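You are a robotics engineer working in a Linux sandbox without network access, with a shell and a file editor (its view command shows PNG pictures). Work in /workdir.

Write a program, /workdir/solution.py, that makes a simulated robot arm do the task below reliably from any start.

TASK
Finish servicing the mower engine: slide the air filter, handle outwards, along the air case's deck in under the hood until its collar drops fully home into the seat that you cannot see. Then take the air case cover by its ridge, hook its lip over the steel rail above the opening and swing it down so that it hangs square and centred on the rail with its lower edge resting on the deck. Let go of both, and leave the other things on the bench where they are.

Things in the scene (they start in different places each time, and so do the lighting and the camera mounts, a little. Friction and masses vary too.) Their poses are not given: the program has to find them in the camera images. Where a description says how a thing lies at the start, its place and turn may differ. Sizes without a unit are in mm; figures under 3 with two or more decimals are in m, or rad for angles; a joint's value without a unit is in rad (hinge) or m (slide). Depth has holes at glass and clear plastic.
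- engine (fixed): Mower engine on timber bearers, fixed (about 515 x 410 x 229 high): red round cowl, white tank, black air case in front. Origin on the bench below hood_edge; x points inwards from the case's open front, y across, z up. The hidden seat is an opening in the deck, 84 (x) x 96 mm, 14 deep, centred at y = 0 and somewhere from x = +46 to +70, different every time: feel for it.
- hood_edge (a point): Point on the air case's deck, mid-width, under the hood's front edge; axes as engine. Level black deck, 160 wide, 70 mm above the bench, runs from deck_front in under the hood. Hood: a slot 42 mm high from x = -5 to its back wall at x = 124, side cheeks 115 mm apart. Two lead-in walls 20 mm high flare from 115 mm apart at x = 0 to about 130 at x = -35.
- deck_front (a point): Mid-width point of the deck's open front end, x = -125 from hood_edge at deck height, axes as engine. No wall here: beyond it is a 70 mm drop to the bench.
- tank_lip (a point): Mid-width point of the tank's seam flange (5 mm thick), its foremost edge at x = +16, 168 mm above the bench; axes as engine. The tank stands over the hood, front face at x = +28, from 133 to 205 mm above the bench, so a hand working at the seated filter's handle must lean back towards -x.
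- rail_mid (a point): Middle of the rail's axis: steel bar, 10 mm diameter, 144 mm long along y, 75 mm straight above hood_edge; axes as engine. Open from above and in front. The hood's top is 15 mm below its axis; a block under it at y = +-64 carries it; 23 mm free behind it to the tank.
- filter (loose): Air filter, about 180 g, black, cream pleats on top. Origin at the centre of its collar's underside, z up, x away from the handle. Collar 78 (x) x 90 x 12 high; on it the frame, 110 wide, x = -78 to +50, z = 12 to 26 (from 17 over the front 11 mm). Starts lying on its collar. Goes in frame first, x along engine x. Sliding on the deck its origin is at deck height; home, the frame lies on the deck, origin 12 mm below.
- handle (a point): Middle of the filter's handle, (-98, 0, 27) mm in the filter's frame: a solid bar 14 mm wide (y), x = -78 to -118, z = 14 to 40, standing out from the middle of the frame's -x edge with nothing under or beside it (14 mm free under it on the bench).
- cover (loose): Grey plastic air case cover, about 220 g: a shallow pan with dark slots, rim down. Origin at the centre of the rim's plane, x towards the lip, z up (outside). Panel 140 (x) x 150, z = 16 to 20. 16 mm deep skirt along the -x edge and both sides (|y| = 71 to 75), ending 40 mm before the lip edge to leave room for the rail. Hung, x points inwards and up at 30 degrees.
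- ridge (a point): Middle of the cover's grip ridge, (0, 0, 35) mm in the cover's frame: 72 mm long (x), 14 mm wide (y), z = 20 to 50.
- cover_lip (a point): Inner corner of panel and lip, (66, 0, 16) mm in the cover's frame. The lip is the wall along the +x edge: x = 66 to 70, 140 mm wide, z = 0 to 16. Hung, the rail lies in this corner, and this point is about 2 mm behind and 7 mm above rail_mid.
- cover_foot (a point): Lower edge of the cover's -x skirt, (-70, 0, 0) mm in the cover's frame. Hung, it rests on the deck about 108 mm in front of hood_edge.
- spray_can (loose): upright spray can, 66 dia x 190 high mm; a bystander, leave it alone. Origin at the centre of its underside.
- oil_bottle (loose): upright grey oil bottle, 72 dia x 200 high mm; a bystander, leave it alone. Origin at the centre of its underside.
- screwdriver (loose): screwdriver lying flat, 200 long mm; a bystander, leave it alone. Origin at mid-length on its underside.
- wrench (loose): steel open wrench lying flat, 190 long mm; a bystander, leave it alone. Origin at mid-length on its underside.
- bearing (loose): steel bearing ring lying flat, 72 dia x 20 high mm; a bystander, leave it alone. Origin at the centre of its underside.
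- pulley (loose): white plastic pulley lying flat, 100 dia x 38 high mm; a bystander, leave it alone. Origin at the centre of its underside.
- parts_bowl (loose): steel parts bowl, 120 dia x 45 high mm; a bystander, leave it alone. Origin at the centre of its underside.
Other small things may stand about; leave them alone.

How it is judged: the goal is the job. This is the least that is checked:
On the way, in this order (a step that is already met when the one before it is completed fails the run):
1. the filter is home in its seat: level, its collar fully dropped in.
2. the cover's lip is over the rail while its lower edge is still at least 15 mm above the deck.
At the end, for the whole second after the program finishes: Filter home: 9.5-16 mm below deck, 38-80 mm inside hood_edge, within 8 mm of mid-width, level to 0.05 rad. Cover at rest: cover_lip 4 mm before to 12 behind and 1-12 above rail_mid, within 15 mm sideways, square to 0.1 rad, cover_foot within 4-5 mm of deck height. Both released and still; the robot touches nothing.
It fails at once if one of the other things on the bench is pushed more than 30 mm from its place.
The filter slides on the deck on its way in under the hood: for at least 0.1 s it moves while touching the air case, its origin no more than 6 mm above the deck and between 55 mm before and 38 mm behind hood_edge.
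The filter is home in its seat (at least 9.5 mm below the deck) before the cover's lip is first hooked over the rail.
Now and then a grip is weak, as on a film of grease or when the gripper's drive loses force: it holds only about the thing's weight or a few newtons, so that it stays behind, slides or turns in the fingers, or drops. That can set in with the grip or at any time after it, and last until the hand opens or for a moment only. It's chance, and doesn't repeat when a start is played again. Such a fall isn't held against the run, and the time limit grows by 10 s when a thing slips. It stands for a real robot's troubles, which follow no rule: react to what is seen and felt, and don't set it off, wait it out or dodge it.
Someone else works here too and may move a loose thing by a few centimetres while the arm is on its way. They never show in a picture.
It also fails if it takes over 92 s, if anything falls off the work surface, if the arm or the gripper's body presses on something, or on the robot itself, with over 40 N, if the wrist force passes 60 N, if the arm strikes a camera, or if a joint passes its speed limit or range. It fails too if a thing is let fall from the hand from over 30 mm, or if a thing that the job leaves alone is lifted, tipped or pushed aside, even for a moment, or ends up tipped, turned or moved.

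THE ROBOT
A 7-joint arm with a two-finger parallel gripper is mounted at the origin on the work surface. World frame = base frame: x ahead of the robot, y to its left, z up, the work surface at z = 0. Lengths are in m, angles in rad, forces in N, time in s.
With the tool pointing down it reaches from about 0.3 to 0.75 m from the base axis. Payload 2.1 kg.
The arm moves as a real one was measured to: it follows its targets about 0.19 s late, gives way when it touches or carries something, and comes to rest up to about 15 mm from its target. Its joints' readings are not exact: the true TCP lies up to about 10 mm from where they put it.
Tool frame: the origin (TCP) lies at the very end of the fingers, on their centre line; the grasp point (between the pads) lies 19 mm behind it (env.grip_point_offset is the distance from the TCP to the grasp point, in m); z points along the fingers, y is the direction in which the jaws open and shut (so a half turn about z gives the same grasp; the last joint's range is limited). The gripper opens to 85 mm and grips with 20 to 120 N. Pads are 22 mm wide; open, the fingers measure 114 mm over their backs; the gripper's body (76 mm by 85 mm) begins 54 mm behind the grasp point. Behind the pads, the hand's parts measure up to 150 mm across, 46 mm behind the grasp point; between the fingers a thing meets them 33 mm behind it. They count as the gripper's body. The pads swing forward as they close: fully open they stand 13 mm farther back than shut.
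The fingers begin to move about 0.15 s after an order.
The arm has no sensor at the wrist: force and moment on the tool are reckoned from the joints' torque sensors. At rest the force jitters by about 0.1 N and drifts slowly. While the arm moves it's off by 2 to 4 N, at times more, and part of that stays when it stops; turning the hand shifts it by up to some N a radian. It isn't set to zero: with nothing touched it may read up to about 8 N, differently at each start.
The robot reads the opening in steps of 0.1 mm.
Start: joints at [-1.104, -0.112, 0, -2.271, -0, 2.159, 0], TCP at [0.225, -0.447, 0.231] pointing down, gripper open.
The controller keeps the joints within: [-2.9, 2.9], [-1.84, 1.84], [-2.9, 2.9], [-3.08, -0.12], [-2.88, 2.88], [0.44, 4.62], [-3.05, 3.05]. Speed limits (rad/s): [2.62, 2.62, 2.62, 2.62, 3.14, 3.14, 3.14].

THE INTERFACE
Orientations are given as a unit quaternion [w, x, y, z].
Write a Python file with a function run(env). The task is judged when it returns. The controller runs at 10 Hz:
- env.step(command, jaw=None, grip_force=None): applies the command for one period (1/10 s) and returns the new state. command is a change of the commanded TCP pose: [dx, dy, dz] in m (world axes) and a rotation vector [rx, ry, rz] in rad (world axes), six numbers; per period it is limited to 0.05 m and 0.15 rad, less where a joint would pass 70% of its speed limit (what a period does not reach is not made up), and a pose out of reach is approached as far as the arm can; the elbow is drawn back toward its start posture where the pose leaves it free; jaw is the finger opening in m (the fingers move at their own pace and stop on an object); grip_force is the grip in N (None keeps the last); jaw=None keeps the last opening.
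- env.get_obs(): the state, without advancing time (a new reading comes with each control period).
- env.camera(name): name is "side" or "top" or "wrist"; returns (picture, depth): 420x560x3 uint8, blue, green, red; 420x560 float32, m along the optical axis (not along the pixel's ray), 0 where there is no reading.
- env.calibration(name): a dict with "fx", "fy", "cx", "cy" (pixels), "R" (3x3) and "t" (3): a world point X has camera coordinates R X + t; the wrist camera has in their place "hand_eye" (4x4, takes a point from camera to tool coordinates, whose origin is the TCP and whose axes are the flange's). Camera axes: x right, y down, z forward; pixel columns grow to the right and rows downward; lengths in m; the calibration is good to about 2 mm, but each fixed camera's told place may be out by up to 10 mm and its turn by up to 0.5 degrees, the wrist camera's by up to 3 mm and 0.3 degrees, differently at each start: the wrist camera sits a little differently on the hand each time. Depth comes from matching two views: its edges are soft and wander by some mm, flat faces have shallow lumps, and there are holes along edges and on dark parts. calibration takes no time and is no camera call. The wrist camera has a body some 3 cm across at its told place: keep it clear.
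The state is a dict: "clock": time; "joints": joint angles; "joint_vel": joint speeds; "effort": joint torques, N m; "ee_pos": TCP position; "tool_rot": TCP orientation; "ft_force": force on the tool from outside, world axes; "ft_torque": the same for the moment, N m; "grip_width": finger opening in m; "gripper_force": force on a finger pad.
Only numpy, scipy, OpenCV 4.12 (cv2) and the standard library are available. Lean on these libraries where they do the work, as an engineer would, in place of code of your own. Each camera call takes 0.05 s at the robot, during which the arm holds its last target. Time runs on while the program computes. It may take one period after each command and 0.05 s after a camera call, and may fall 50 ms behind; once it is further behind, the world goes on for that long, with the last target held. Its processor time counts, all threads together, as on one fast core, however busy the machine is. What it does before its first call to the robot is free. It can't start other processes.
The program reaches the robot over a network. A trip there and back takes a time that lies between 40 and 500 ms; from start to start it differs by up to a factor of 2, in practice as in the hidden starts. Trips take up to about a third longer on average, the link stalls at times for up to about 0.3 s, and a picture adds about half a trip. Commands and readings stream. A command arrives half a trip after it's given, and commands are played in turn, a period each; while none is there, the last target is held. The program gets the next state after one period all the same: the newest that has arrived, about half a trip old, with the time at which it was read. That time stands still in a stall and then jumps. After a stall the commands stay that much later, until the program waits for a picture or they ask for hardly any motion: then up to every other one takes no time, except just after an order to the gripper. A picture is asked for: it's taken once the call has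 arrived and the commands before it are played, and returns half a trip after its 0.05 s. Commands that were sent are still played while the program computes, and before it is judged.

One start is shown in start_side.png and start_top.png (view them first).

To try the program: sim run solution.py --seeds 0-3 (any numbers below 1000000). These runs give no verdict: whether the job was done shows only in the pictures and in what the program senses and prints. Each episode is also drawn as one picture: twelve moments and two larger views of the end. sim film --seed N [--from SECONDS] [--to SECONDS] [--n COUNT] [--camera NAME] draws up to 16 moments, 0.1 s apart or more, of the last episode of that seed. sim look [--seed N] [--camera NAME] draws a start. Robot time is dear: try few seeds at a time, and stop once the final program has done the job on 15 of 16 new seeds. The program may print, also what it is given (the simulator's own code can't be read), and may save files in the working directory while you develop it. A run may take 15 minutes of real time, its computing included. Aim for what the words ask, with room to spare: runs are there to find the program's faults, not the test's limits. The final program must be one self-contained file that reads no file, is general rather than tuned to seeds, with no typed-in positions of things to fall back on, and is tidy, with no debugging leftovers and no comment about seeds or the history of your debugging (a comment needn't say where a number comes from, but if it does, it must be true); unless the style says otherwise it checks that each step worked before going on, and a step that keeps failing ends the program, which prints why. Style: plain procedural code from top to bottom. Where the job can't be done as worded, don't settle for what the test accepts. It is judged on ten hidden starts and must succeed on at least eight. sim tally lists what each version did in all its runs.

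View /workdir/start_side.png

View /workdir/start_top.png

```bash
cd /workdir; ls -la; sim --help; sim run --help; sim look --help; sim film --help; nproc; python3 -c "import matplotlib; print('mpl')"
```

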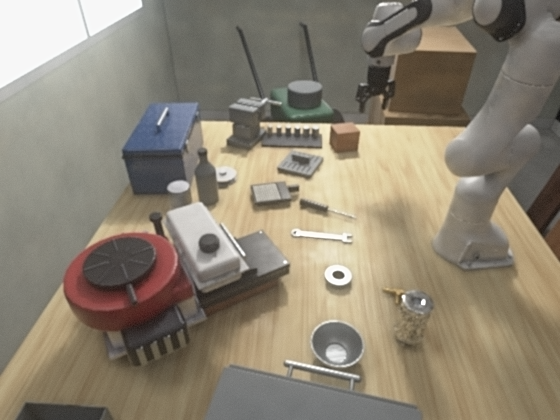

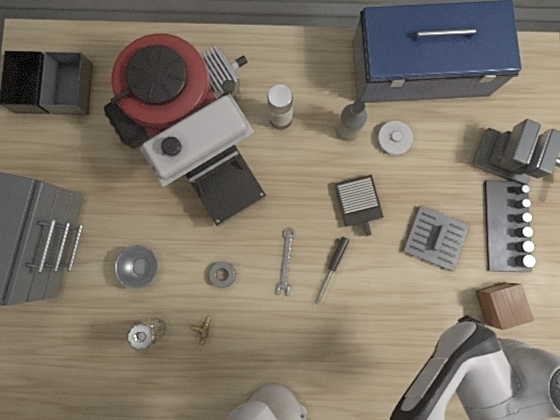

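```text
total 656
drwxr-xr-x  3 agent agent   4096 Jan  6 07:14 .
drwxr-xr-x 23 root  root    4096 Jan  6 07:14 ..
drwxr-xr-x  2 agent agent   4096 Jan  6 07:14 pics
-rw-r--r--  1 agent agent 309247 Jan  1  1970 start_side.png
-rw-r--r--  1 agent agent 348084 Jan  1  1970 start_top.png
usage: sim [-h] {run,look,film,tally} ...

positional arguments:
  {run,look,film,tally}

options:
  -h, --help            show this help message and exit
usage: sim run [-h] [--seeds SEEDS] [--film] program

positional arguments:
  program

options:
  -h, --help     show this help message and exit
  --seeds SEEDS
  --film
usage: sim look [-h] [--seed SEED] [--camera CAMERA]

options:
  -h, --help       show this help message and exit
  --seed SEED
  --camera CAMERA
usage: sim film [-h] [--seed SEED] [--from START] [--to STOP] [--n N]
                [--camera CAMERA]

options:
  -h, --help       show this help message and exit
  --seed SEED
  --from START
  --to STOP
  --n N
  --camera CAMERA
4
Traceback (most recent call last):
  File "<string>", line 1, in <module>
    import matplotlib; print('mpl')
    ^^^^^^^^^^^^^^^^^
ModuleNotFoundError: No module named 'matplotlib'
```

```bash
cd /workdir; for s in 1 2 3 4 5 6; do sim look --seed $s --camera top; done; sim look --seed 1 --camera wrist; ls pics; sim tally; python3 -V; python3 -c "import scipy,numpy,cv2;print(scipy.__version__,numpy.__version__,cv2.__version__)"
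```

```text
picture: /workdir/pics/look_1.png
picture: /workdir/pics/look_2.png
picture: /workdir/pics/look_3.png
picture: /workdir/pics/look_4.png
picture: /workdir/pics/look_5.png
picture: /workdir/pics/look_6.png
picture: /workdir/pics/look_7.png
look_1.png
look_2.png
look_3.png
look_4.png
look_5.png
look_6.png
look_7.png
no runs yet
Python 3.13.15
1.16.1 2.3.5 4.12.0
```

```bash
cd /workdir; python3 -c "
import cv2,numpy as np
im=[cv2.imread(f'pics/look_{i}.png') for i in range(1,7)]
print(im[0].shape)
cv2.imwrite('m.png',np.vstack([np.hstack(im[:3]),np.hstack(im[3:])]))"
```

View /workdir/m.png

View /workdir/pics/look_7.png

```text
(420, 560, 3)
```

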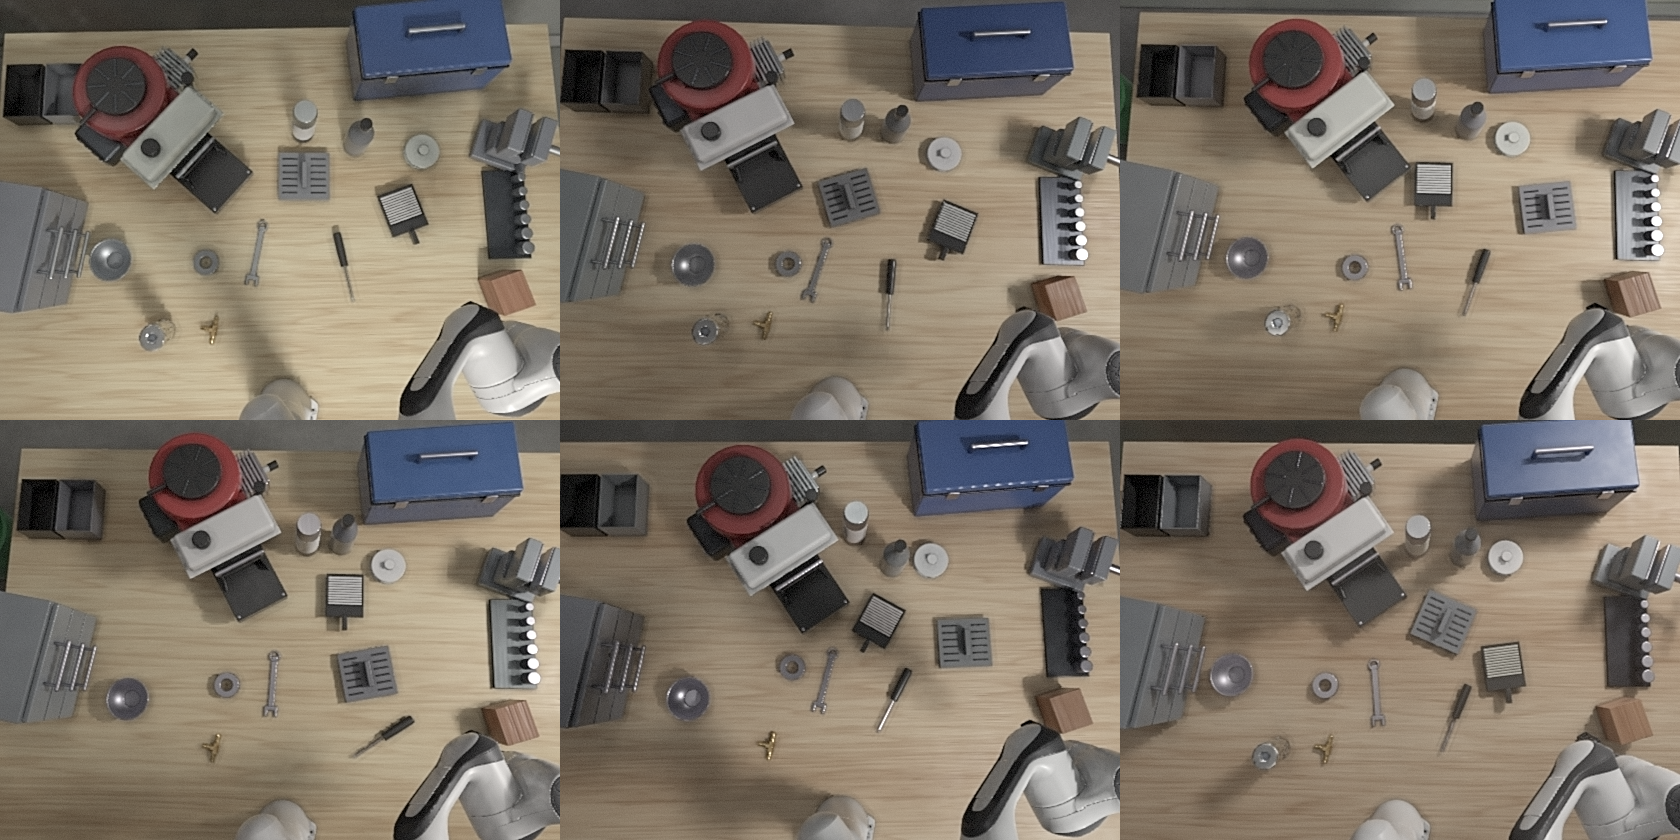

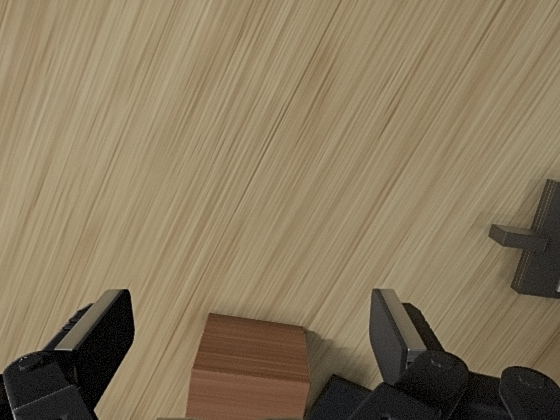

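```bash
cd /workdir; mkdir -p d; cat > rec.py <<'E'
import numpy as np, pickle, time, os
def run(env):
    D={}
    D['obs']=env.get_obs()
    for n in ('top','side','wrist'):
        D[n]=env.camera(n); D[n+'_c']=env.calibration(n)
    print(D['obs'],D['top_c'],D['side_c'],D['wrist_c'],env.grip_point_offset, env.get_obs()['clock'])
    k=len(os.listdir('d'))
    pickle.dump(D,open(f'd/s{k}.pkl','wb'))
E
sim run rec.py --seeds 1-4; ls d pics
```

```text
seed 1: ran (1.66 s)
  peaks (forces smoothed over 0.04 s; joint_speed as a share of its limit): {'wrist_N': 0.05, 'joint_speed': 0.0}
  printed:
    {'clock': 0.0, 'joints': array([-1.10399951e+00, -1.09997975e-01,  6.59935392e-07, -2.27034998e+00,
            8.47035799e-07,  2.15912582e+00, -1.25230615e-06]), 'joint_vel': array([-1.88840915e-03,  9.85495983e-05,  2.34418774e-03,  1.41725993e-03,
            7.75692154e-04,  2.60366443e-03,  6.20858168e-04]), 'effort': array([  0.804044  , -27.45461827,   0.71508034,  22.63431992,
             0.7181557 ,   2.20690056,  -0.03866331]), 'ee_pos': array([ 0.22502062, -0.44651916,  0.23071121]), 'tool_rot': array([-3.21769146e-04,  8.51477788e-01, -5.24390313e-01, -5.21868361e-04]), 'ft_force': array([-0.27653771, -2.76702029, -0.66812175]), 'ft_torque': array([-0.01694339,  0.0097442 , -0.06365458]), 'gripper_force': 0.0, 'grip_width': 0.085436} {'fx': 436.6560796362128, 'fy': 436.6560796362128, 'cx': 286.0864849779698, 'cy': 203.23544840942515, 'R': array([[-0.01986958, -0.99978366, -0.00615069],
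           [-0.99033724,  0.02052561, -0.13715267],
           [ 0.13724925,  0.00336609, -0.99053082]]), 't': array([0.00672469, 0.55185744, 1.20684715])} {'fx': 397.13188212875815, 'fy': 397.13188212875815, 'cx': 277.91713407288125, 'cy': 210.07799483763418, 'R': array([[-0.99652795, -0.0816316 , -0.0163805 ],
           [-0.03487727,  0.58793609, -0.80815514],
           [ 0.07560168, -0.80477788, -0.58874184]]), 't': array([0.5429004 , 0.12101764, 1.17258671])} {'fx': 405.3385526596921, 'fy': 405.3385526596921, 'cx': 282.5184863654659, 'cy': 212.40933693183237, 'hand_eye': array([[-6.69060693e-04,  9.54952853e-01,  2.96756805e-01,
            -7.65533739e-02],
           [-9.99999775e-01, -6.54043439e-04, -1.49886688e-04,
            -1.01268349e-02],
           [ 5.09571211e-05, -2.96756839e-01,  9.54953075e-01,
            -1.43128307e-01],
           [ 0.00000000e+00,  0.00000000e+00,  0.00000000e+00,
             1.00000000e+00]])} 0.0187 0.3417
seed 2: ran (1.78 s)
  peaks (forces smoothed over 0.04 s; joint_speed as a share of its limit): {'wrist_N': 0.05, 'joint_speed': 0.0}
  printed:
    {'clock': 0.0, 'joints': array([-1.10399570e+00, -1.09997879e-01,  2.47984353e-06, -2.27034742e+00,
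           -2.23154156e-06,  2.15912809e+00,  6.33477698e-07]), 'joint_vel': array([ 1.25463207e-03,  9.47511461e-04,  1.32197314e-03, -1.97471318e-03,
            5.13023530e-04,  1.51796849e-03, -3.68748310e-05]), 'effort': array([ 5.72697519e-02, -2.81762423e+01, -2.78741258e-02,  2.40339842e+01,
            5.08257813e-01,  2.61220150e+00,  1.10208558e-02]), 'ee_pos': array([ 0.22502337, -0.44651969,  0.23071251]), 'tool_rot': array([-3.19353143e-04,  8.51479216e-01, -5.24387997e-01, -5.20581102e-04]), 'ft_force': array([-0.14718657,  0.01738734, -2.45338676]), 'ft_torque': array([ 0.07151404, -0.17668004, -0.00810854]), 'gripper_force': 0.0, 'grip_width': 0.085436} {'fx': 436.6560796362128, 'fy': 436.6560796362128, 'cx': 286.0864849779698, 'cy': 203.23544840942515, 'R': array([[ 0.01385005, -0.99957297,  0.02573033],
           [-0.99083718, -0.01717744, -0.13396501],
           [ 0.13434978, -0.02363914, -0.99065197]]), 't': array([-0.03206937,  0.56403664,  1.2159078 ])} {'fx': 397.13188212875815, 'fy': 397.13188212875815, 'cx': 277.91713407288125, 'cy': 210.07799483763418, 'R': array([[-9.92858516e-01, -1.19297556e-01,  2.47208329e-04],
           [-7.11146413e-02,  5.90188035e-01, -8.04127347e-01],
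           [ 9.57845279e-02, -7.98402265e-01, -5.94457020e-01]]), 't': array([0.56066174, 0.14639133, 1.18079237])} {'fx': 405.3385526596921, 'fy': 405.3385526596921, 'cx': 282.5184863654659, 'cy': 212.40933693183237, 'hand_eye': array([[-6.69060693e-04,  9.54952853e-01,  2.96756805e-01,
            -7.65565166e-02],
           [-9.99999775e-01, -6.54043439e-04, -1.49886688e-04,
            -1.01267085e-02],
           [ 5.09571211e-05, -2.96756839e-01,  9.54953075e-01,
            -1.43124966e-01],
           [ 0.00000000e+00,  0.00000000e+00,  0.00000000e+00,
             1.00000000e+00]])} 0.0187 0.4667
seed 3: ran (1.7 s)
  peaks (forces smoothed over 0.04 s; joint_speed as a share of its limit): {'wrist_N': 0.05, 'joint_speed': 0.0}
  printed:
    {'clock': 0.0, 'joints': array([-1.10399845e+00, -1.09998388e-01, -3.46381235e-07, -2.27034775e+00,
            4.65542723e-06,  2.15912433e+00,  1.52574281e-06]), 'joint_vel': array([ 0.00014396,  0.00136746, -0.00037308, -0.0014793 , -0.00051785,
           -0.00030611, -0.00031435]), 'effort': array([ -0.74672871, -25.99981894,  -0.85673992,  22.11189314,
             0.5769974 ,   2.22925826,   0.08285267]), 'ee_pos': array([ 0.22502154, -0.44651934,  0.23071229]), 'tool_rot': array([-3.22861489e-04,  8.51476522e-01, -5.24392369e-01, -5.20518883e-04]), 'ft_force': array([1.12088994, 0.85937174, 1.79202358]), 'ft_torque': array([-0.01600054, -0.09634785,  0.04798834]), 'gripper_force': 0.0, 'grip_width': 0.085436} {'fx': 436.6560796362128, 'fy': 436.6560796362128, 'cx': 286.0864849779698, 'cy': 203.23544840942515, 'R': array([[ 0.02346313, -0.99970937, -0.00553765],
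           [-0.99446569, -0.02277193, -0.1025643 ],
           [ 0.10240839,  0.00791349, -0.99471096]]), 't': array([-0.01266168,  0.53741171,  1.23246369])} {'fx': 397.13188212875815, 'fy': 397.13188212875815, 'cx': 277.91713407288125, 'cy': 210.07799483763418, 'R': array([[-0.99436437, -0.10577992,  0.00707834],
           [-0.06474647,  0.55305517, -0.83062499],
           [ 0.08394873, -0.8264022 , -0.55678723]]), 't': array([0.52679209, 0.16538661, 1.16935633])} {'fx': 405.3385526596921, 'fy': 405.3385526596921, 'cx': 282.5184863654659, 'cy': 212.40933693183237, 'hand_eye': array([[-6.69060693e-04,  9.54952853e-01,  2.96756805e-01,
            -7.65542472e-02],
           [-9.99999775e-01, -6.54043439e-04, -1.49886688e-04,
            -1.01254633e-02],
           [ 5.09571211e-05, -2.96756839e-01,  9.54953075e-01,
            -1.43129131e-01],
           [ 0.00000000e+00,  0.00000000e+00,  0.00000000e+00,
             1.00000000e+00]])} 0.0187 0.375
seed 4: ran (1.67 s)
  peaks (forces smoothed over 0.04 s; joint_speed as a share of its limit): {'wrist_N': 0.05, 'joint_speed': 0.0}
  printed:
    {'clock': 0.0, 'joints': array([-1.10399884e+00, -1.09997856e-01,  1.68080226e-06, -2.27034548e+00,
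            1.43729687e-06,  2.15912413e+00, -4.61472991e-06]), 'joint_vel': array([-6.86973595e-04, -7.55323017e-04, -9.30018895e-04,  7.83354876e-05,
            2.98223795e-04,  5.62321073e-04, -3.19871710e-04]), 'effort': array([  1.76030197, -27.35058486,   1.60857746,  23.48925951,
             1.37950617,   2.63213937,   0.17812944]), 'ee_pos': array([ 0.2250221 , -0.44652001,  0.23071304]), 'tool_rot': array([-3.21223672e-04,  8.51479026e-01, -5.24388305e-01, -5.20620533e-04]), 'ft_force': array([-3.76934685, -1.10111689, -0.68845498]), 'ft_torque': array([-0.17808306,  0.53211593,  0.17525529]), 'gripper_force': 0.0, 'grip_width': 0.085436} {'fx': 436.6560796362128, 'fy': 436.6560796362128, 'cx': 286.0864849779698, 'cy': 203.23544840942515, 'R': array([[ 0.00929135, -0.99984759, -0.01478041],
           [-0.99019574, -0.00713942, -0.13950419],
           [ 0.13937741,  0.01593168, -0.99011117]]), 't': array([-0.00709184,  0.55654204,  1.20719259])} {'fx': 397.13188212875815, 'fy': 397.13188212875815, 'cx': 277.91713407288125, 'cy': 210.07799483763418, 'R': array([[-0.99791295, -0.06415367,  0.00735245],
           [-0.04429493,  0.5972267 , -0.80084844],
           [ 0.04698629, -0.79950271, -0.59882194]]), 't': array([0.52207081, 0.14042923, 1.17409737])} {'fx': 405.3385526596921, 'fy': 405.3385526596921, 'cx': 282.5184863654659, 'cy': 212.40933693183237, 'hand_eye': array([[-6.69060693e-04,  9.54952853e-01,  2.96756805e-01,
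            -7.65523400e-02],
           [-9.99999775e-01, -6.54043439e-04, -1.49886688e-04,
            -1.01276683e-02],
           [ 5.09571211e-05, -2.96756839e-01,  9.54953075e-01,
            -1.43128362e-01],
           [ 0.00000000e+00,  0.00000000e+00,  0.00000000e+00,
             1.00000000e+00]])} 0.0187 0.3333
4 run
d:
s0.pkl
s1.pkl
s2.pkl
s3.pkl

pics:
look_1.png
look_2.png
look_3.png
look_4.png
look_5.png
look_6.png
look_7.png
```

```bash
cd /workdir; cat > viz.py <<'E'
import numpy as np,cv2,pickle
def cloud(depth,c,R=None,t=None):
    v,u=np.mgrid[:420,:560]
    P=np.stack([(u-c['cx'])/c['fx']*depth,(v-c['cy'])/c['fy']*depth,depth],-1)
    if R is None: return (P-c['t'])@c['R']
    return P@R.T+t
def col(z,valid,lo,hi):
    im=cv2.applyColorMap(np.clip((z-lo)/(hi-lo)*255,0,255).astype(np.uint8),cv2.COLORMAP_TURBO); im[~valid]=0; return im
E
python3 -c "
from viz import *
rows=[]
for k in (0,2):
    D=pickle.load(open(f'd/s{k}.pkl','rb'))
    im,d=D['top'];P=cloud(d,D['top_c'])
    a=np.hstack([im[20:280,60:480],col(P[...,2],d>0,-.01,.1)[20:280,60:480]])
    rows.append(cv2.resize(a,None,fx=2,fy=2,interpolation=cv2.INTER_NEAREST))
    m=(d>0)&(abs(P[...,2])<.015);print(np.median(P[m][:,2]),P[m][:,2].std())
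cv2.imwrite('m.png',np.vstack(rows))"
```

View /workdir/m.png

```text
0.003993360150509515 0.003763670512703882
0.006251422425896844 0.003174324383370056
```

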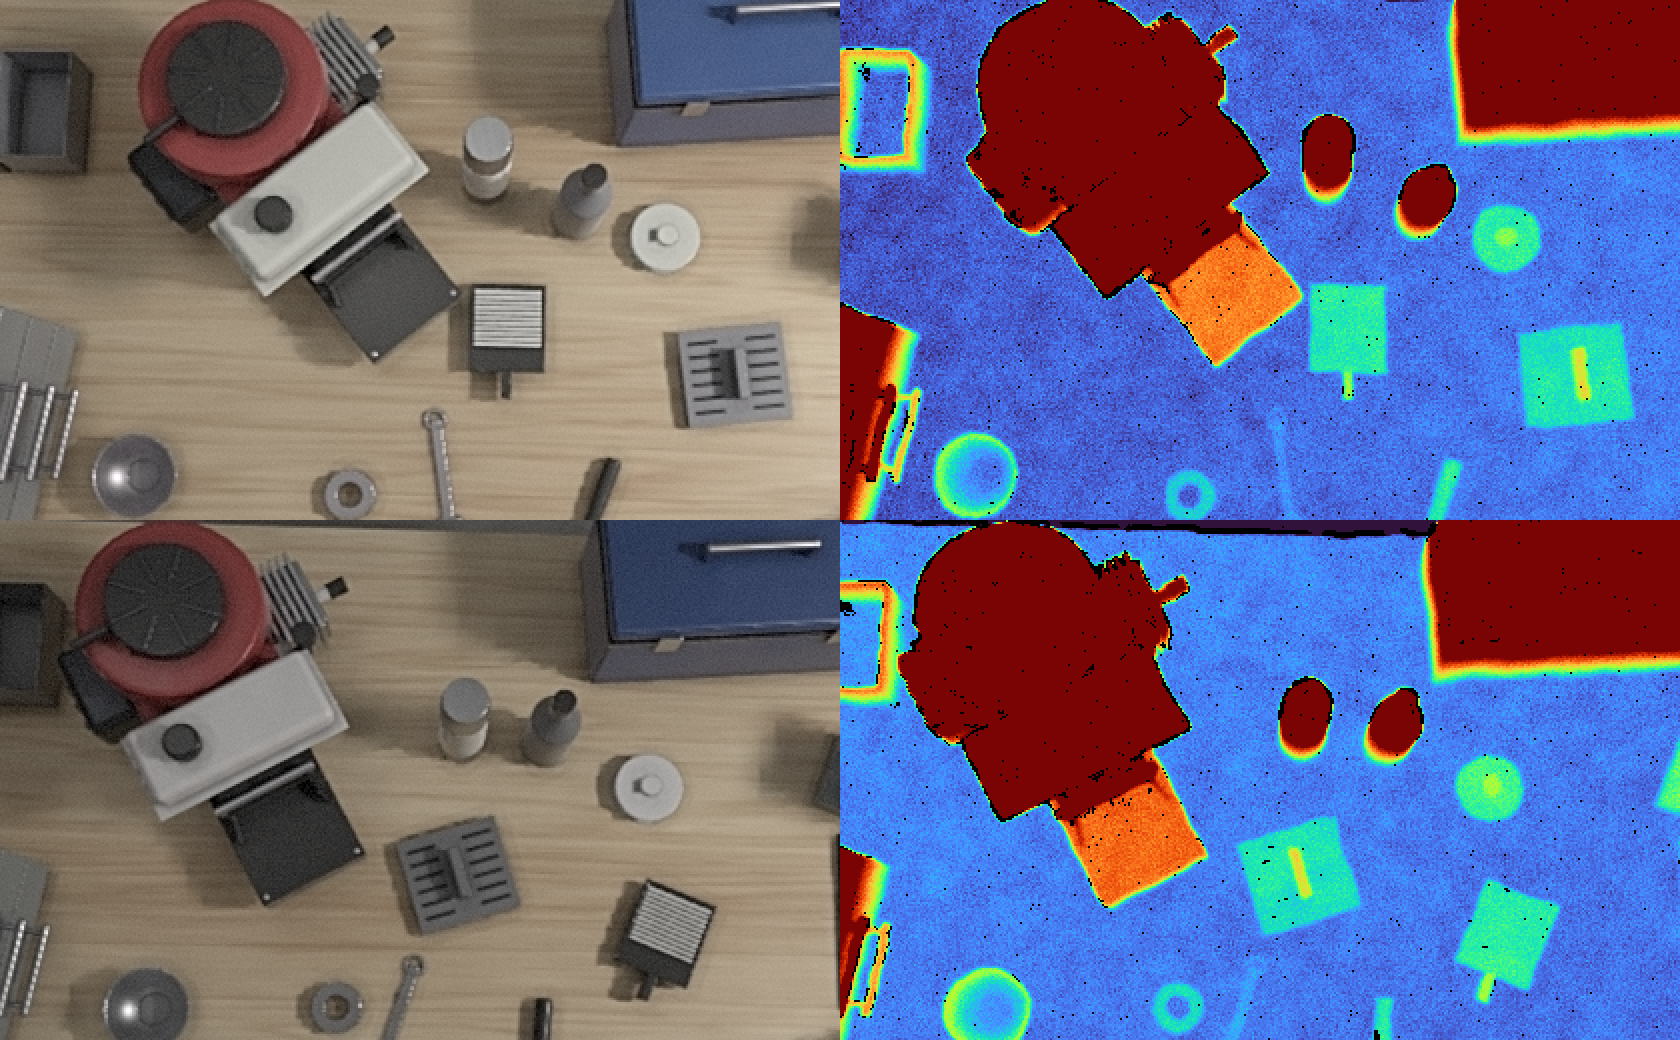

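```bash
cd /workdir; cat > coarse.py <<'E'
import numpy as np, cv2
from scipy.spatial.transform import Rotation as Rot
def cloud(depth,c):
    v,u=np.mgrid[:420,:560]
    P=np.stack([(u-c['cx'])/c['fx']*depth,(v-c['cy'])/c['fy']*depth,depth],-1)
    return (P-c['t'])@c['R']
def coarse(im,d,c):
    P=cloud(d,c); ok=d>0
    Q=P[::4,::4][ok[::4,::4]]; k=np.array([0,0,0.])
    for tol in(.02,.008,.005):
        A=np.c_[Q[:,:2],np.ones(len(Q))]; m=abs(Q[:,2]-A@k)<tol; k=np.linalg.lstsq(A[m],Q[m,2],rcond=None)[0]
    h=P[...,2]-P[...,:2]@k[:2]-k[2]; h[~ok]=0
    h=cv2.medianBlur(h.astype(np.float32),3)
    out={}
    def blobs(lo,hi):
        m=cv2.morphologyEx(((h>lo)&(h<hi)).astype(np.uint8),cv2.MORPH_OPEN,np.ones((7,7),np.uint8))
        n,l=cv2.connectedComponents(m)
        for i in range(1,n):
            s=(l==i)&ok
            if s.sum()>500: yield cv2.minAreaRect(P[s][:,:2].astype(np.float32)),s
    hsv=cv2.cvtColor(im,cv2.COLOR_BGR2HSV)
    red=((hsv[...,0]<6)|(hsv[...,0]>172))&(hsv[...,1]>120)&(h>.12)&ok
    rc=P[red][:,:2].mean(0)
    for r,s in blobs(.06,.08):
        if abs(max(r[1])-.16)<.02 and np.linalg.norm(r[0]-rc)<.4:
            ys=np.radians(r[2])+np.arange(4)*np.pi/2; dd=rc-r[0]
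            y=ys[np.argmax(np.cos(ys)*dd[0]+np.sin(ys)*dd[1])]; e=np.array([np.cos(y),np.sin(y)])
            out['engine']=(r[0]+e*(.125-min(r[1])/2),(y+np.pi)%(2*np.pi)-np.pi)
    for r,s in blobs(.012,.058):
        a,b=sorted(r[1]); ys=np.radians(r[2])+np.arange(-4,4)*np.pi/2; y=ys[np.argmin(abs(ys))]; e=np.array([np.cos(y),np.sin(y)])
        if abs(a-.11)<.012 and abs(b-.128)<.012: out['filter']=(r[0]+e*.014,y)
        if abs(a-.14)<.012 and abs(b-.15)<.012: out['cover']=(np.array(r[0]),y)
    return out
E
python3 -c "
from coarse import *;import pickle
for k in range(4):
    D=pickle.load(open(f'd/s{k}.pkl','rb'));print(coarse(*D['top'],D['top_c']))"
cat coarse.py > ex1.py; cat >> ex1.py <<'E'
import pickle,os
def run(env):
    L=[];S=[]
    o=env.get_obs(); q=o['tool_rot']
    cmd=[o['ee_pos'].copy(),Rot.from_quat(q,scalar_first=True)]
    def step(p,R,**k):
        o=env.step(np.r_[p-cmd[0],(R*cmd[1].inv()).as_rotvec()],**k); cmd[0]=p;cmd[1]=R
        L.append((p.copy(),R.as_quat(),o)); return o
    def wait(n,**k):
        for i in range(n): o=step(*cmd,**k)
        return o
    def move(p,R,v=.2,w=.7):
        p0,R0=cmd; rv=(R*R0.inv()).as_rotvec()
        n=int(max(np.linalg.norm(p-p0)/v,np.linalg.norm(rv)/w)*10)+3
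        for i in range(1,n+1):
            s=i/n; s=s*s*(3-2*s); step(p0+(p-p0)*s,Rot.from_rotvec(rv*s)*R0)
    def tool(y,lean): return Rot.from_euler('ZYX',[y,-lean,np.pi])
    def snap(tag,n='wrist'):
        a=env.camera(n); S.append((tag,a,env.calibration(n),env.get_obs()))
    def go(p,R,it=1):
        move(p,R); o=wait(6)
        for i in range(it):
            e=p-o['ee_pos']; er=R*Rot.from_quat(o['tool_rot'],scalar_first=True).inv()
            print('err',(e*1e3).round(1),er.as_rotvec().round(3))
            move(cmd[0]+e,er*cmd[1]); o=wait(6)
        print(' final',((p-o['ee_pos'])*1e3).round(1),o['joints'].round(2),o['ft_force'].round(1))
    snap('top','top'); C=coarse(*S[0][1],S[0][2]); print(C)
    def at(n,x,y,z):
        p,a=C[n]; return np.array([p[0]+x*np.cos(a)-y*np.sin(a),p[1]+x*np.sin(a)+y*np.cos(a),z])
    go(at('cover',0,0,.15),tool(C['cover'][1],0),0); snap('cover')
    go(at('cover',-.08,0,.12),tool(C['cover'][1],.4),0); snap('cover2')
    move(at('engine',-.17,0,.22),tool(C['engine'][1],.2))
    go(at('engine',-.10,0,.21),tool(C['engine'][1],.2),0); snap('engine')
    go(at('engine',-.13,0,.17),tool(C['engine'][1],.44),0); snap('engine2')
    move(at('engine',-.17,0,.22),tool(C['engine'][1],.2))
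    go(at('filter',-.10,0,.13),tool(C['filter'][1],.44),0); snap('filter')
    go(at('filter',-.10,0,.07),tool(C['filter'][1],.44),2); snap('filter2')
    go(at('filter',-.095,0,.024),tool(C['filter'][1],.44),2); snap('filter3')
    wait(12,jaw=0,grip_force=80); snap('filter4')
    go(at('filter',-.095,0,.12),tool(C['filter'][1],.44),0); snap('filter5')
    go(at('filter',-.095,0,.024),tool(C['filter'][1],.44),1)
    for i in range(40): step(cmd[0]+[0,0,-.0005],cmd[1])
    wait(8)
    for i in range(40): step(cmd[0]+[0,0,.0005],cmd[1])
    wait(8,jaw=.085)
    pickle.dump((L,S,C),open(f'd/ex{len(os.listdir("d"))}.pkl','wb'))
E
sim run ex1.py --seeds 2; ls d
```

```text
{'engine': (array([0.68134233, 0.12664696]), np.float64(0.6833423017371674)), 'filter': (array([0.38361711, 0.46611916]), np.float64(0.251030096983087)), 'cover': (array([ 0.5369978, -0.4074026]), np.float64(0.10119318055942003))}
{'engine': (array([0.66725403, 0.23116639]), np.float64(0.8112209722751835)), 'cover': (array([ 0.6362654 , -0.05760521]), np.float64(-0.03562537221809903)), 'filter': (array([0.41716844, 0.50772492]), np.float64(-0.18141400082397974))}
{'engine': (array([0.67531297, 0.2280164 ]), np.float64(0.4824266380408102)), 'cover': (array([ 0.58528525, -0.03232107]), np.float64(0.3087459909692298)), 'filter': (array([0.39507108, 0.41746141]), np.float64(0.23541769792190417))}
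{'engine': (array([0.70474095, 0.12228551]), np.float64(0.4956093520157294)), 'cover': (array([ 0.41590172, -0.23550268]), np.float64(0.16529024154398803)), 'filter': (array([0.35570168, 0.45940479]), np.float64(-0.1255081242727092))}
seed 2: ran (35.62 s)
  peaks (forces smoothed over 0.04 s; joint_speed as a share of its limit): {'wrist_N': 26.01, 'joint_speed': 0.59}
  printed:
    {'engine': (array([0.67531297, 0.2280164 ]), np.float64(0.4824266380408102)), 'cover': (array([ 0.58528525, -0.03232107]), np.float64(0.3087459909692298)), 'filter': (array([0.39507108, 0.41746141]), np.float64(0.23541769792190417))}
     final [ 2.8 -0.5  1.9] [-0.32  0.24  0.27 -2.07 -0.08  2.31 -0.29] [-0.8  0.8 -0.9]
     final [-2.9 -0.6  4.9] [-0.3   0.01  0.22 -2.6   0.72  2.9  -1.07] [-1.1 -0.1 -2.2]
     final [1.9 0.5 3.2] [ 0.05  0.11  0.24 -2.13  0.04  2.45 -0.23] [-1.   0.3 -1.9]
     final [-3.7 -0.5  5.4] [ 0.11  0.06  0.19 -2.44  0.3   2.9  -0.45] [-1.6 -0.9 -2.7]
     final [1.7 4.1 1.1] [ 0.23 -0.11  0.73 -2.66 -0.73  2.83  1.39] [-1.3 -1.  -1.7]
    err [3.  4.4 1.8] [ 0.003 -0.015 -0.008]
    err [ 0.  -0.1  0.3] [ 0.001 -0.     0.   ]
     final [-1.9  0.8  1.1] [ 0.71  0.11  0.21 -2.56 -1.22  2.82  1.82] [-2.3  2.1 -0.7]
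    err [ -2.2  -1.3 -13.1] [-0.004  0.014 -0.003]
    err [ -4.4  -7.6 -12.6] [-0.021  0.013 -0.004]
     final [ -4.4  -8.7 -12.3] [ 0.89  0.24  0.01 -2.48 -1.44  2.88  2.04] [-0.4  4.5 20.4]
     final [-3.  -3.2  3.8] [ 0.93 -0.01  0.   -2.6  -0.94  2.8   1.57] [ 0.5  0.3 -2.3]
    err [ -1.8  -1.6 -13. ] [-0.006  0.011 -0.003]
     final [ -4.3  -7.5 -12.6] [ 0.95  0.23 -0.06 -2.49 -1.42  2.89  2.03] [-0.2  1.4 12.9]
seed 2 drawn, picture: /workdir/pics/film_5_2.png
1 run
ex4.pkl
s0.pkl
s1.pkl
s2.pkl
s3.pkl
```

```bash
cd /workdir; cat > show.py <<'E'
from viz import *
import sys
from scipy.spatial.transform import Rotation as Rot
L,S,C=pickle.load(open(sys.argv[1],'rb'))
rows=[]
for tag,(im,d),c,o in S:
    if tag not in sys.argv[2:]: continue
    R=Rot.from_quat(o['tool_rot'],scalar_first=True).as_matrix();H=c['hand_eye']
    P=cloud(d,c,R@H[:3,:3],R@H[:3,3]+o['ee_pos'])
    lo,hi=(.05,.18) if 'eng' in tag else (-.01,.06)
    rows.append(np.vstack([im,col(P[...,2],d>0,lo,hi)]))
cv2.imwrite('m.png',np.hstack(rows))
E
python3 show.py d/ex4.pkl cover cover2 engine engine2
```

View /workdir/m.png

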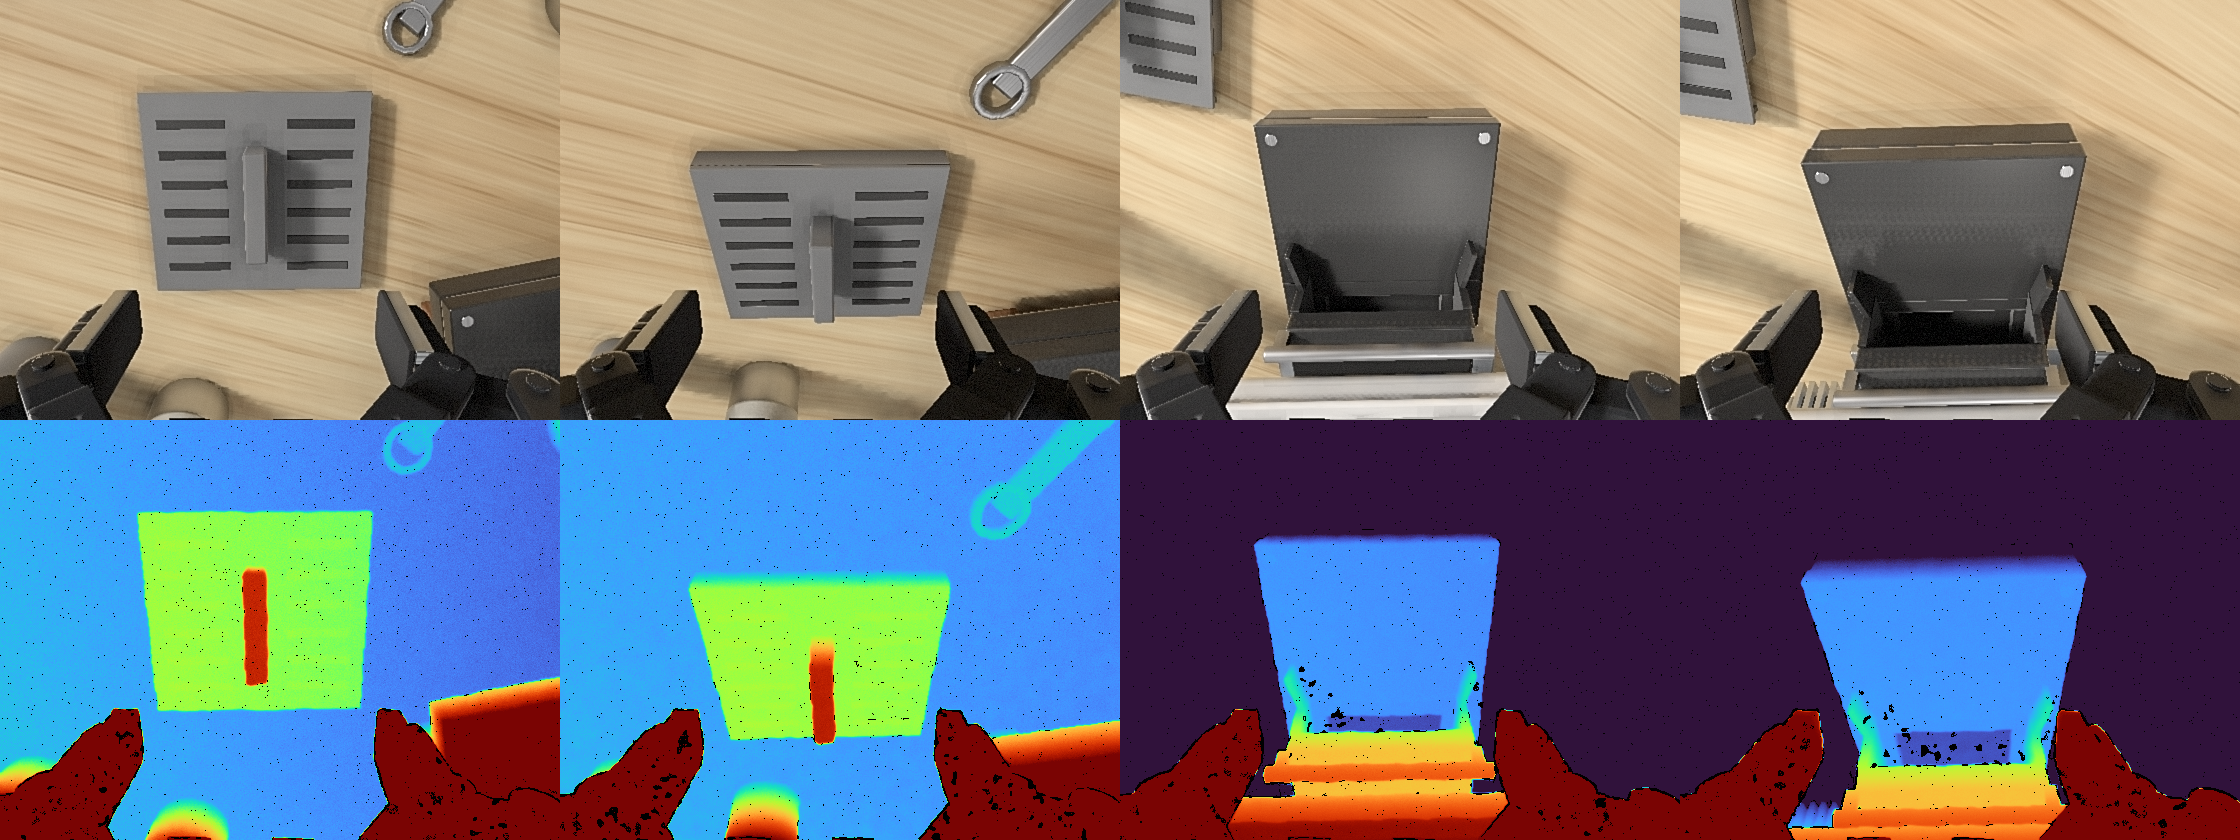

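```bash
cd /workdir; python3 -c "
import pickle,numpy as np
np.set_printoptions(linewidth=200,suppress=True,precision=1)
L,S,C=pickle.load(open('d/ex4.pkl','rb'))
for i,(p,q,o) in enumerate(L):
    if i<36 or i>len(L)-125 and i%3==0: print(i,round(o['clock'],2),p*1e3,(o['ee_pos']-p)*1e3,o['ft_force'],round(o['grip_width']*1e3,1),round(o['gripper_force'],1))
"
sed -i 's/if s.sum()>500: yield cv2.minAreaRect(P\[s\]\[:,:2\].astype(np.float32)),s/pts=P[s][:,:2].astype(np.float32)\n            if s.sum()>500:\n                r=cv2.minAreaRect(pts)\n                if cv2.contourArea(cv2.convexHull(pts))>.86*r[1][0]*r[1][1]: yield r,s/' coarse.py
python3 -c "
from coarse import *;import pickle
for k in range(4):
    D=pickle.load(open(f'd/s{k}.pkl','rb'));print(coarse(*D['top'],D['top_c']))"
```

```text
0 0.31 [ 226.2 -445.2  230.4] [-1.2 -1.4  0.3] [-0.1  0.  -2.7] 85.4 0.0
1 0.42 [ 229.6 -441.2  229.7] [-4.6 -5.3  1. ] [ 0.  -0.1 -2.6] 85.4 0.0
2 0.52 [ 235.1 -434.9  228.5] [ -9.7 -11.4   2.2] [-0.8 -0.7 -2.4] 85.4 0.0
3 0.61 [ 242.5 -426.4  226.8] [-15.3 -18.4   3.3] [ 0.1 -1.  -2.7] 85.4 0.0
4 0.72 [ 251.7 -415.8  224.7] [-19.4 -24.2   3.4] [-0.4 -1.6 -1.8] 85.4 0.0
5 0.82 [ 262.5 -403.4  222.3] [-22.7 -29.4   3. ] [-0.4 -2.  -2.8] 85.4 0.0
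6 0.92 [ 274.7 -389.4  219.6] [-25.4 -34.    2.7] [-1.  -2.2 -3. ] 85.4 0.0
7 1.02 [ 288.2 -373.9  216.6] [-27.8 -38.2   2.8] [-0.2 -2.4 -1.3] 85.4 0.0
8 1.12 [ 302.8 -357.1  213.3] [-30.2 -41.8   3.4] [-1.1 -3.  -1.7] 85.4 0.0
9 1.22 [ 318.4 -339.1  209.8] [-32.5 -44.8   4.2] [-0.7 -0.6 -2. ] 85.4 0.0
10 1.31 [ 334.8 -320.3  206.1] [-35.7 -48.4   5.2] [-1.6 -1.2 -2. ] 85.4 0.0
11 1.41 [ 351.8 -300.7  202.3] [-37.3 -50.    5.9] [-0.4 -1.6 -3.3] 85.4 0.0
12 1.52 [ 369.3 -280.6  198.4] [-37.3 -49.4   6.2] [ 0.4 -0.8 -1.5] 85.4 0.0
13 1.62 [ 387.2 -260.1  194.4] [-38.5 -50.    6.7] [-0.7 -0.1 -3.9] 85.4 0.0
14 1.72 [ 405.2 -239.4  190.4] [-39.9 -49.8   7.8] [-0.5 -0.5 -3.9] 85.4 0.0
15 1.82 [ 423.1 -218.7  186.3] [-41.7 -49.2   9.7] [-0.4 -0.7 -5. ] 85.4 0.0
16 1.9 [ 441.  -198.2  182.3] [-45.8 -51.9  11.9] [-0.8  0.  -1.6] 85.4 0.0
17 2.0 [ 458.5 -178.1  178.4] [-47.6 -50.2  12.2] [-0.7  0.3 -2.3] 85.4 0.0
18 2.11 [ 475.5 -158.5  174.6] [-48.2 -45.9  10.9] [-1.4 -0.9 -3.4] 85.4 0.0
19 2.21 [ 491.9 -139.7  170.9] [-48.7 -43.2  10.4] [-1.   1.1 -2.8] 85.4 0.0
20 2.32 [ 507.5 -121.8  167.4] [-46.6 -38.6  10.1] [-0.8 -0.3 -1.6] 85.4 0.0
21 2.42 [ 522.1 -105.   164.2] [-45.3 -35.8  10.2] [-0.7 -0.5 -2. ] 85.4 0.0
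22 2.52 [535.6 -89.4 161.1] [-43.6 -33.4  10.1] [-0.5  0.9 -3.7] 85.4 0.0
23 2.61 [547.8 -75.4 158.4] [-42.5 -32.1   9.9] [-0.8 -1.2 -2.6] 85.4 0.0
24 2.72 [558.6 -63.  156. ] [-38.5 -27.7   8.9] [ 0.3 -0.7 -0.9] 85.4 0.0
25 2.81 [567.8 -52.4 153.9] [-35.9 -25.3   8.1] [-0.7 -0.4 -2.4] 85.4 0.0
26 2.9 [575.2 -43.9 152.3] [-32.4 -22.1   7.1] [-0.8  1.1 -3.6] 85.4 0.0
27 3.0 [580.7 -37.6 151. ] [-27.1 -16.9   5.5] [-0.8 -0.7 -1.4] 85.4 0.0
28 3.11 [584.1 -33.7 150.3] [-20.5 -10.    3.6] [-0.2 -0.2 -2.1] 85.4 0.0
29 3.22 [585.3 -32.3 150. ] [-13.8  -3.    1.7] [-0.5 -1.  -2.3] 85.4 0.0
30 3.32 [585.3 -32.3 150. ] [-8.5  1.8  0. ] [-0.3 -0.3 -1.2] 85.4 0.0
31 3.42 [585.3 -32.3 150. ] [-5.4  3.7 -1.1] [ 1.   0.2 -2.6] 85.4 0.0
32 3.51 [585.3 -32.3 150. ] [-4.   3.4 -1.7] [-0.1 -0.9 -1.9] 85.4 0.0
33 3.62 [585.3 -32.3 150. ] [-3.3  2.1 -1.9] [ 0.4 -0.4 -0.9] 85.4 0.0
34 3.72 [585.3 -32.3 150. ] [-3.   1.  -1.8] [-0.5 -0.1 -1.8] 85.4 0.0
35 3.81 [585.3 -32.3 150. ] [-2.8  0.5 -1.9] [-0.8  0.8 -0.9] 85.4 0.0
201 21.77 [302.7 395.3 120. ] [ 6.6  8.7 -5.4] [-0.5  0.3 -2.6] 0.0 0.0
204 22.07 [302.7 395.3 120. ] [ 3.4  3.6 -3.3] [ 1.1 -1.  -3.3] 0.0 0.0
207 22.51 [302.7 395.3 101. ] [ 2.6  3.1 15. ] [ 0.4  0.4 -2.1] 0.0 0.0
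210 22.81 [302.7 395.3  43. ] [-1.4 -4.9 51.5] [-0.5  1.7 -0.4] 0.0 0.0
213 23.1 [302.7 395.3  24. ] [ -4.1 -12.1  18. ] [-1.9  0.3 -2.3] 0.0 0.0
216 23.4 [302.7 395.3  24. ] [ 1.6  1.5 12.9] [-2.4  1.4  5.6] 0.0 0.0
219 23.7 [302.2 394.9  20.6] [ 2.4  1.9 16.4] [-2.6  0.9  6.3] 0.0 0.0
222 24.0 [300.9 393.7  11. ] [ 3.9  5.  25.8] [-1.3  2.3 11.8] 0.0 0.0
225 24.3 [300.9 393.7  11. ] [ 5.8  8.7 25.6] [-0.5  1.8 13.1] 0.0 0.0
228 24.6 [300.9 393.7  10.5] [ 6.   9.1 26.1] [-0.3  1.4 13. ] 0.0 0.0
231 24.91 [300.9 393.7   9. ] [ 6.2  9.5 27.6] [-0.1  1.1 14.2] 0.0 0.0
234 25.2 [300.9 393.7   7.5] [ 6.7 10.5 29.2] [-0.1  1.6 13.3] 0.0 0.0
237 25.5 [300.9 393.7   6. ] [ 7.3 11.5 30.7] [-1.2  1.8 14.3] 0.0 0.0
240 25.81 [300.9 393.7   4.5] [ 7.9 12.6 32.2] [-0.4  2.  15.2] 0.0 0.0
243 26.11 [300.9 393.7   3. ] [ 8.5 13.7 33.7] [ 0.5  1.6 16.2] 0.0 0.0
246 26.37 [300.9 393.7   1.5] [ 9.  14.7 35.3] [-0.8  1.5 16.2] 0.0 0.0
249 26.7 [300.9 393.7   0. ] [ 9.8 16.  36.8] [-1.4  0.3 16.9] 0.0 0.0
252 27.0 [300.9 393.7  -1.5] [10.2 17.  38.3] [-1.7  0.9 18.5] 0.0 0.1
255 27.3 [300.9 393.7  -3. ] [10.4 17.8 39.8] [-1.5  1.1 19.7] 0.0 0.2
258 27.61 [300.9 393.7  -4.5] [10.8 19.  41.3] [-1.5  1.2 20.7] 0.0 0.3
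261 27.89 [300.9 393.7  -6. ] [11.3 20.1 42.7] [-1.   2.3 21.9] 0.0 0.3
264 28.2 [300.9 393.7  -7.5] [11.9 21.3 44.2] [-0.1  3.8 22.5] 0.0 0.4
267 28.5 [300.9 393.7  -9. ] [12.6 22.5 45.7] [ 0.2  3.7 22.9] -0.0 0.4
270 28.79 [300.9 393.7  -9. ] [13.3 23.7 45.7] [ 1.2  3.6 24.4] -0.0 0.4
273 29.1 [300.9 393.7  -9. ] [13.7 24.2 45.6] [ 1.1  4.  24.1] -0.0 0.5
276 29.41 [300.9 393.7  -8.5] [13.7 24.2 45.1] [ 0.8  3.8 24.1] -0.0 0.5
279 29.71 [300.9 393.7  -7. ] [13.7 24.2 43.7] [ 0.6  3.7 24.2] -0.0 0.5
282 30.0 [300.9 393.7  -5.5] [13.7 24.2 42.2] [ 0.5  3.8 24. ] -0.0 0.5
285 30.3 [300.9 393.7  -4. ] [13.7 24.2 40.7] [ 0.9  3.8 23.7] -0.0 0.4
288 30.6 [300.9 393.7  -2.5] [13.7 24.3 39.2] [ 0.8  3.6 23.3] -0.0 0.4
291 30.91 [300.9 393.7  -1. ] [13.7 24.3 37.7] [ 0.8  3.3 23.1] -0.0 0.4
294 31.21 [300.9 393.7   0.5] [13.7 24.3 36.2] [ 0.6  3.2 23. ] -0.0 0.4
297 31.51 [300.9 393.7   2. ] [13.7 24.3 34.7] [ 0.8  3.4 22.2] -0.0 0.4
300 31.8 [300.9 393.7   3.5] [13.7 24.3 33.2] [ 0.8  3.3 20.7] -0.0 0.4
303 32.1 [300.9 393.7   5. ] [13.7 24.3 31.8] [ 0.1  3.2 17.7] -0.0 0.4
306 32.4 [300.9 393.7   6.5] [13.6 24.2 30.1] [ 0.4  3.2 16.6] -0.0 0.2
309 32.69 [300.9 393.7   8. ] [13.5 24.  28.5] [ 0.3  2.9 16.8] -0.0 0.1
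312 33.0 [300.9 393.7   9.5] [13.3 23.8 26.8] [ 0.4  3.1 16.7] 0.0 0.0
315 33.29 [300.9 393.7  11. ] [13.2 23.6 25.1] [-0.2  2.9 16.6] 0.0 0.0
318 33.61 [300.9 393.7  11. ] [12.9 23.2 24.9] [-0.2  3.3 16.1] 0.0 0.0
321 33.91 [300.9 393.7  11. ] [12.3 22.7 24.9] [-0.4  3.  16.1] 34.5 0.4
{'engine': (array([0.68134233, 0.12664696]), np.float64(0.6833423017371674)), 'filter': (array([ 0.60893914, -0.07860833]), np.float64(0.02096323480693765)), 'cover': (array([ 0.5369978, -0.4074026]), np.float64(0.10119318055942003))}
{'engine': (array([0.66725403, 0.23116639]), np.float64(0.8112209722751835)), 'cover': (array([ 0.6362654 , -0.05760521]), np.float64(-0.03562537221809903))}
{'engine': (array([0.67531297, 0.2280164 ]), np.float64(0.4824266380408102)), 'cover': (array([ 0.58528525, -0.03232107]), np.float64(0.3087459909692298))}
{'engine': (array([0.70474095, 0.12228551]), np.float64(0.4956093520157294)), 'cover': (array([ 0.41590172, -0.23550268]), np.float64(0.16529024154398803))}
```

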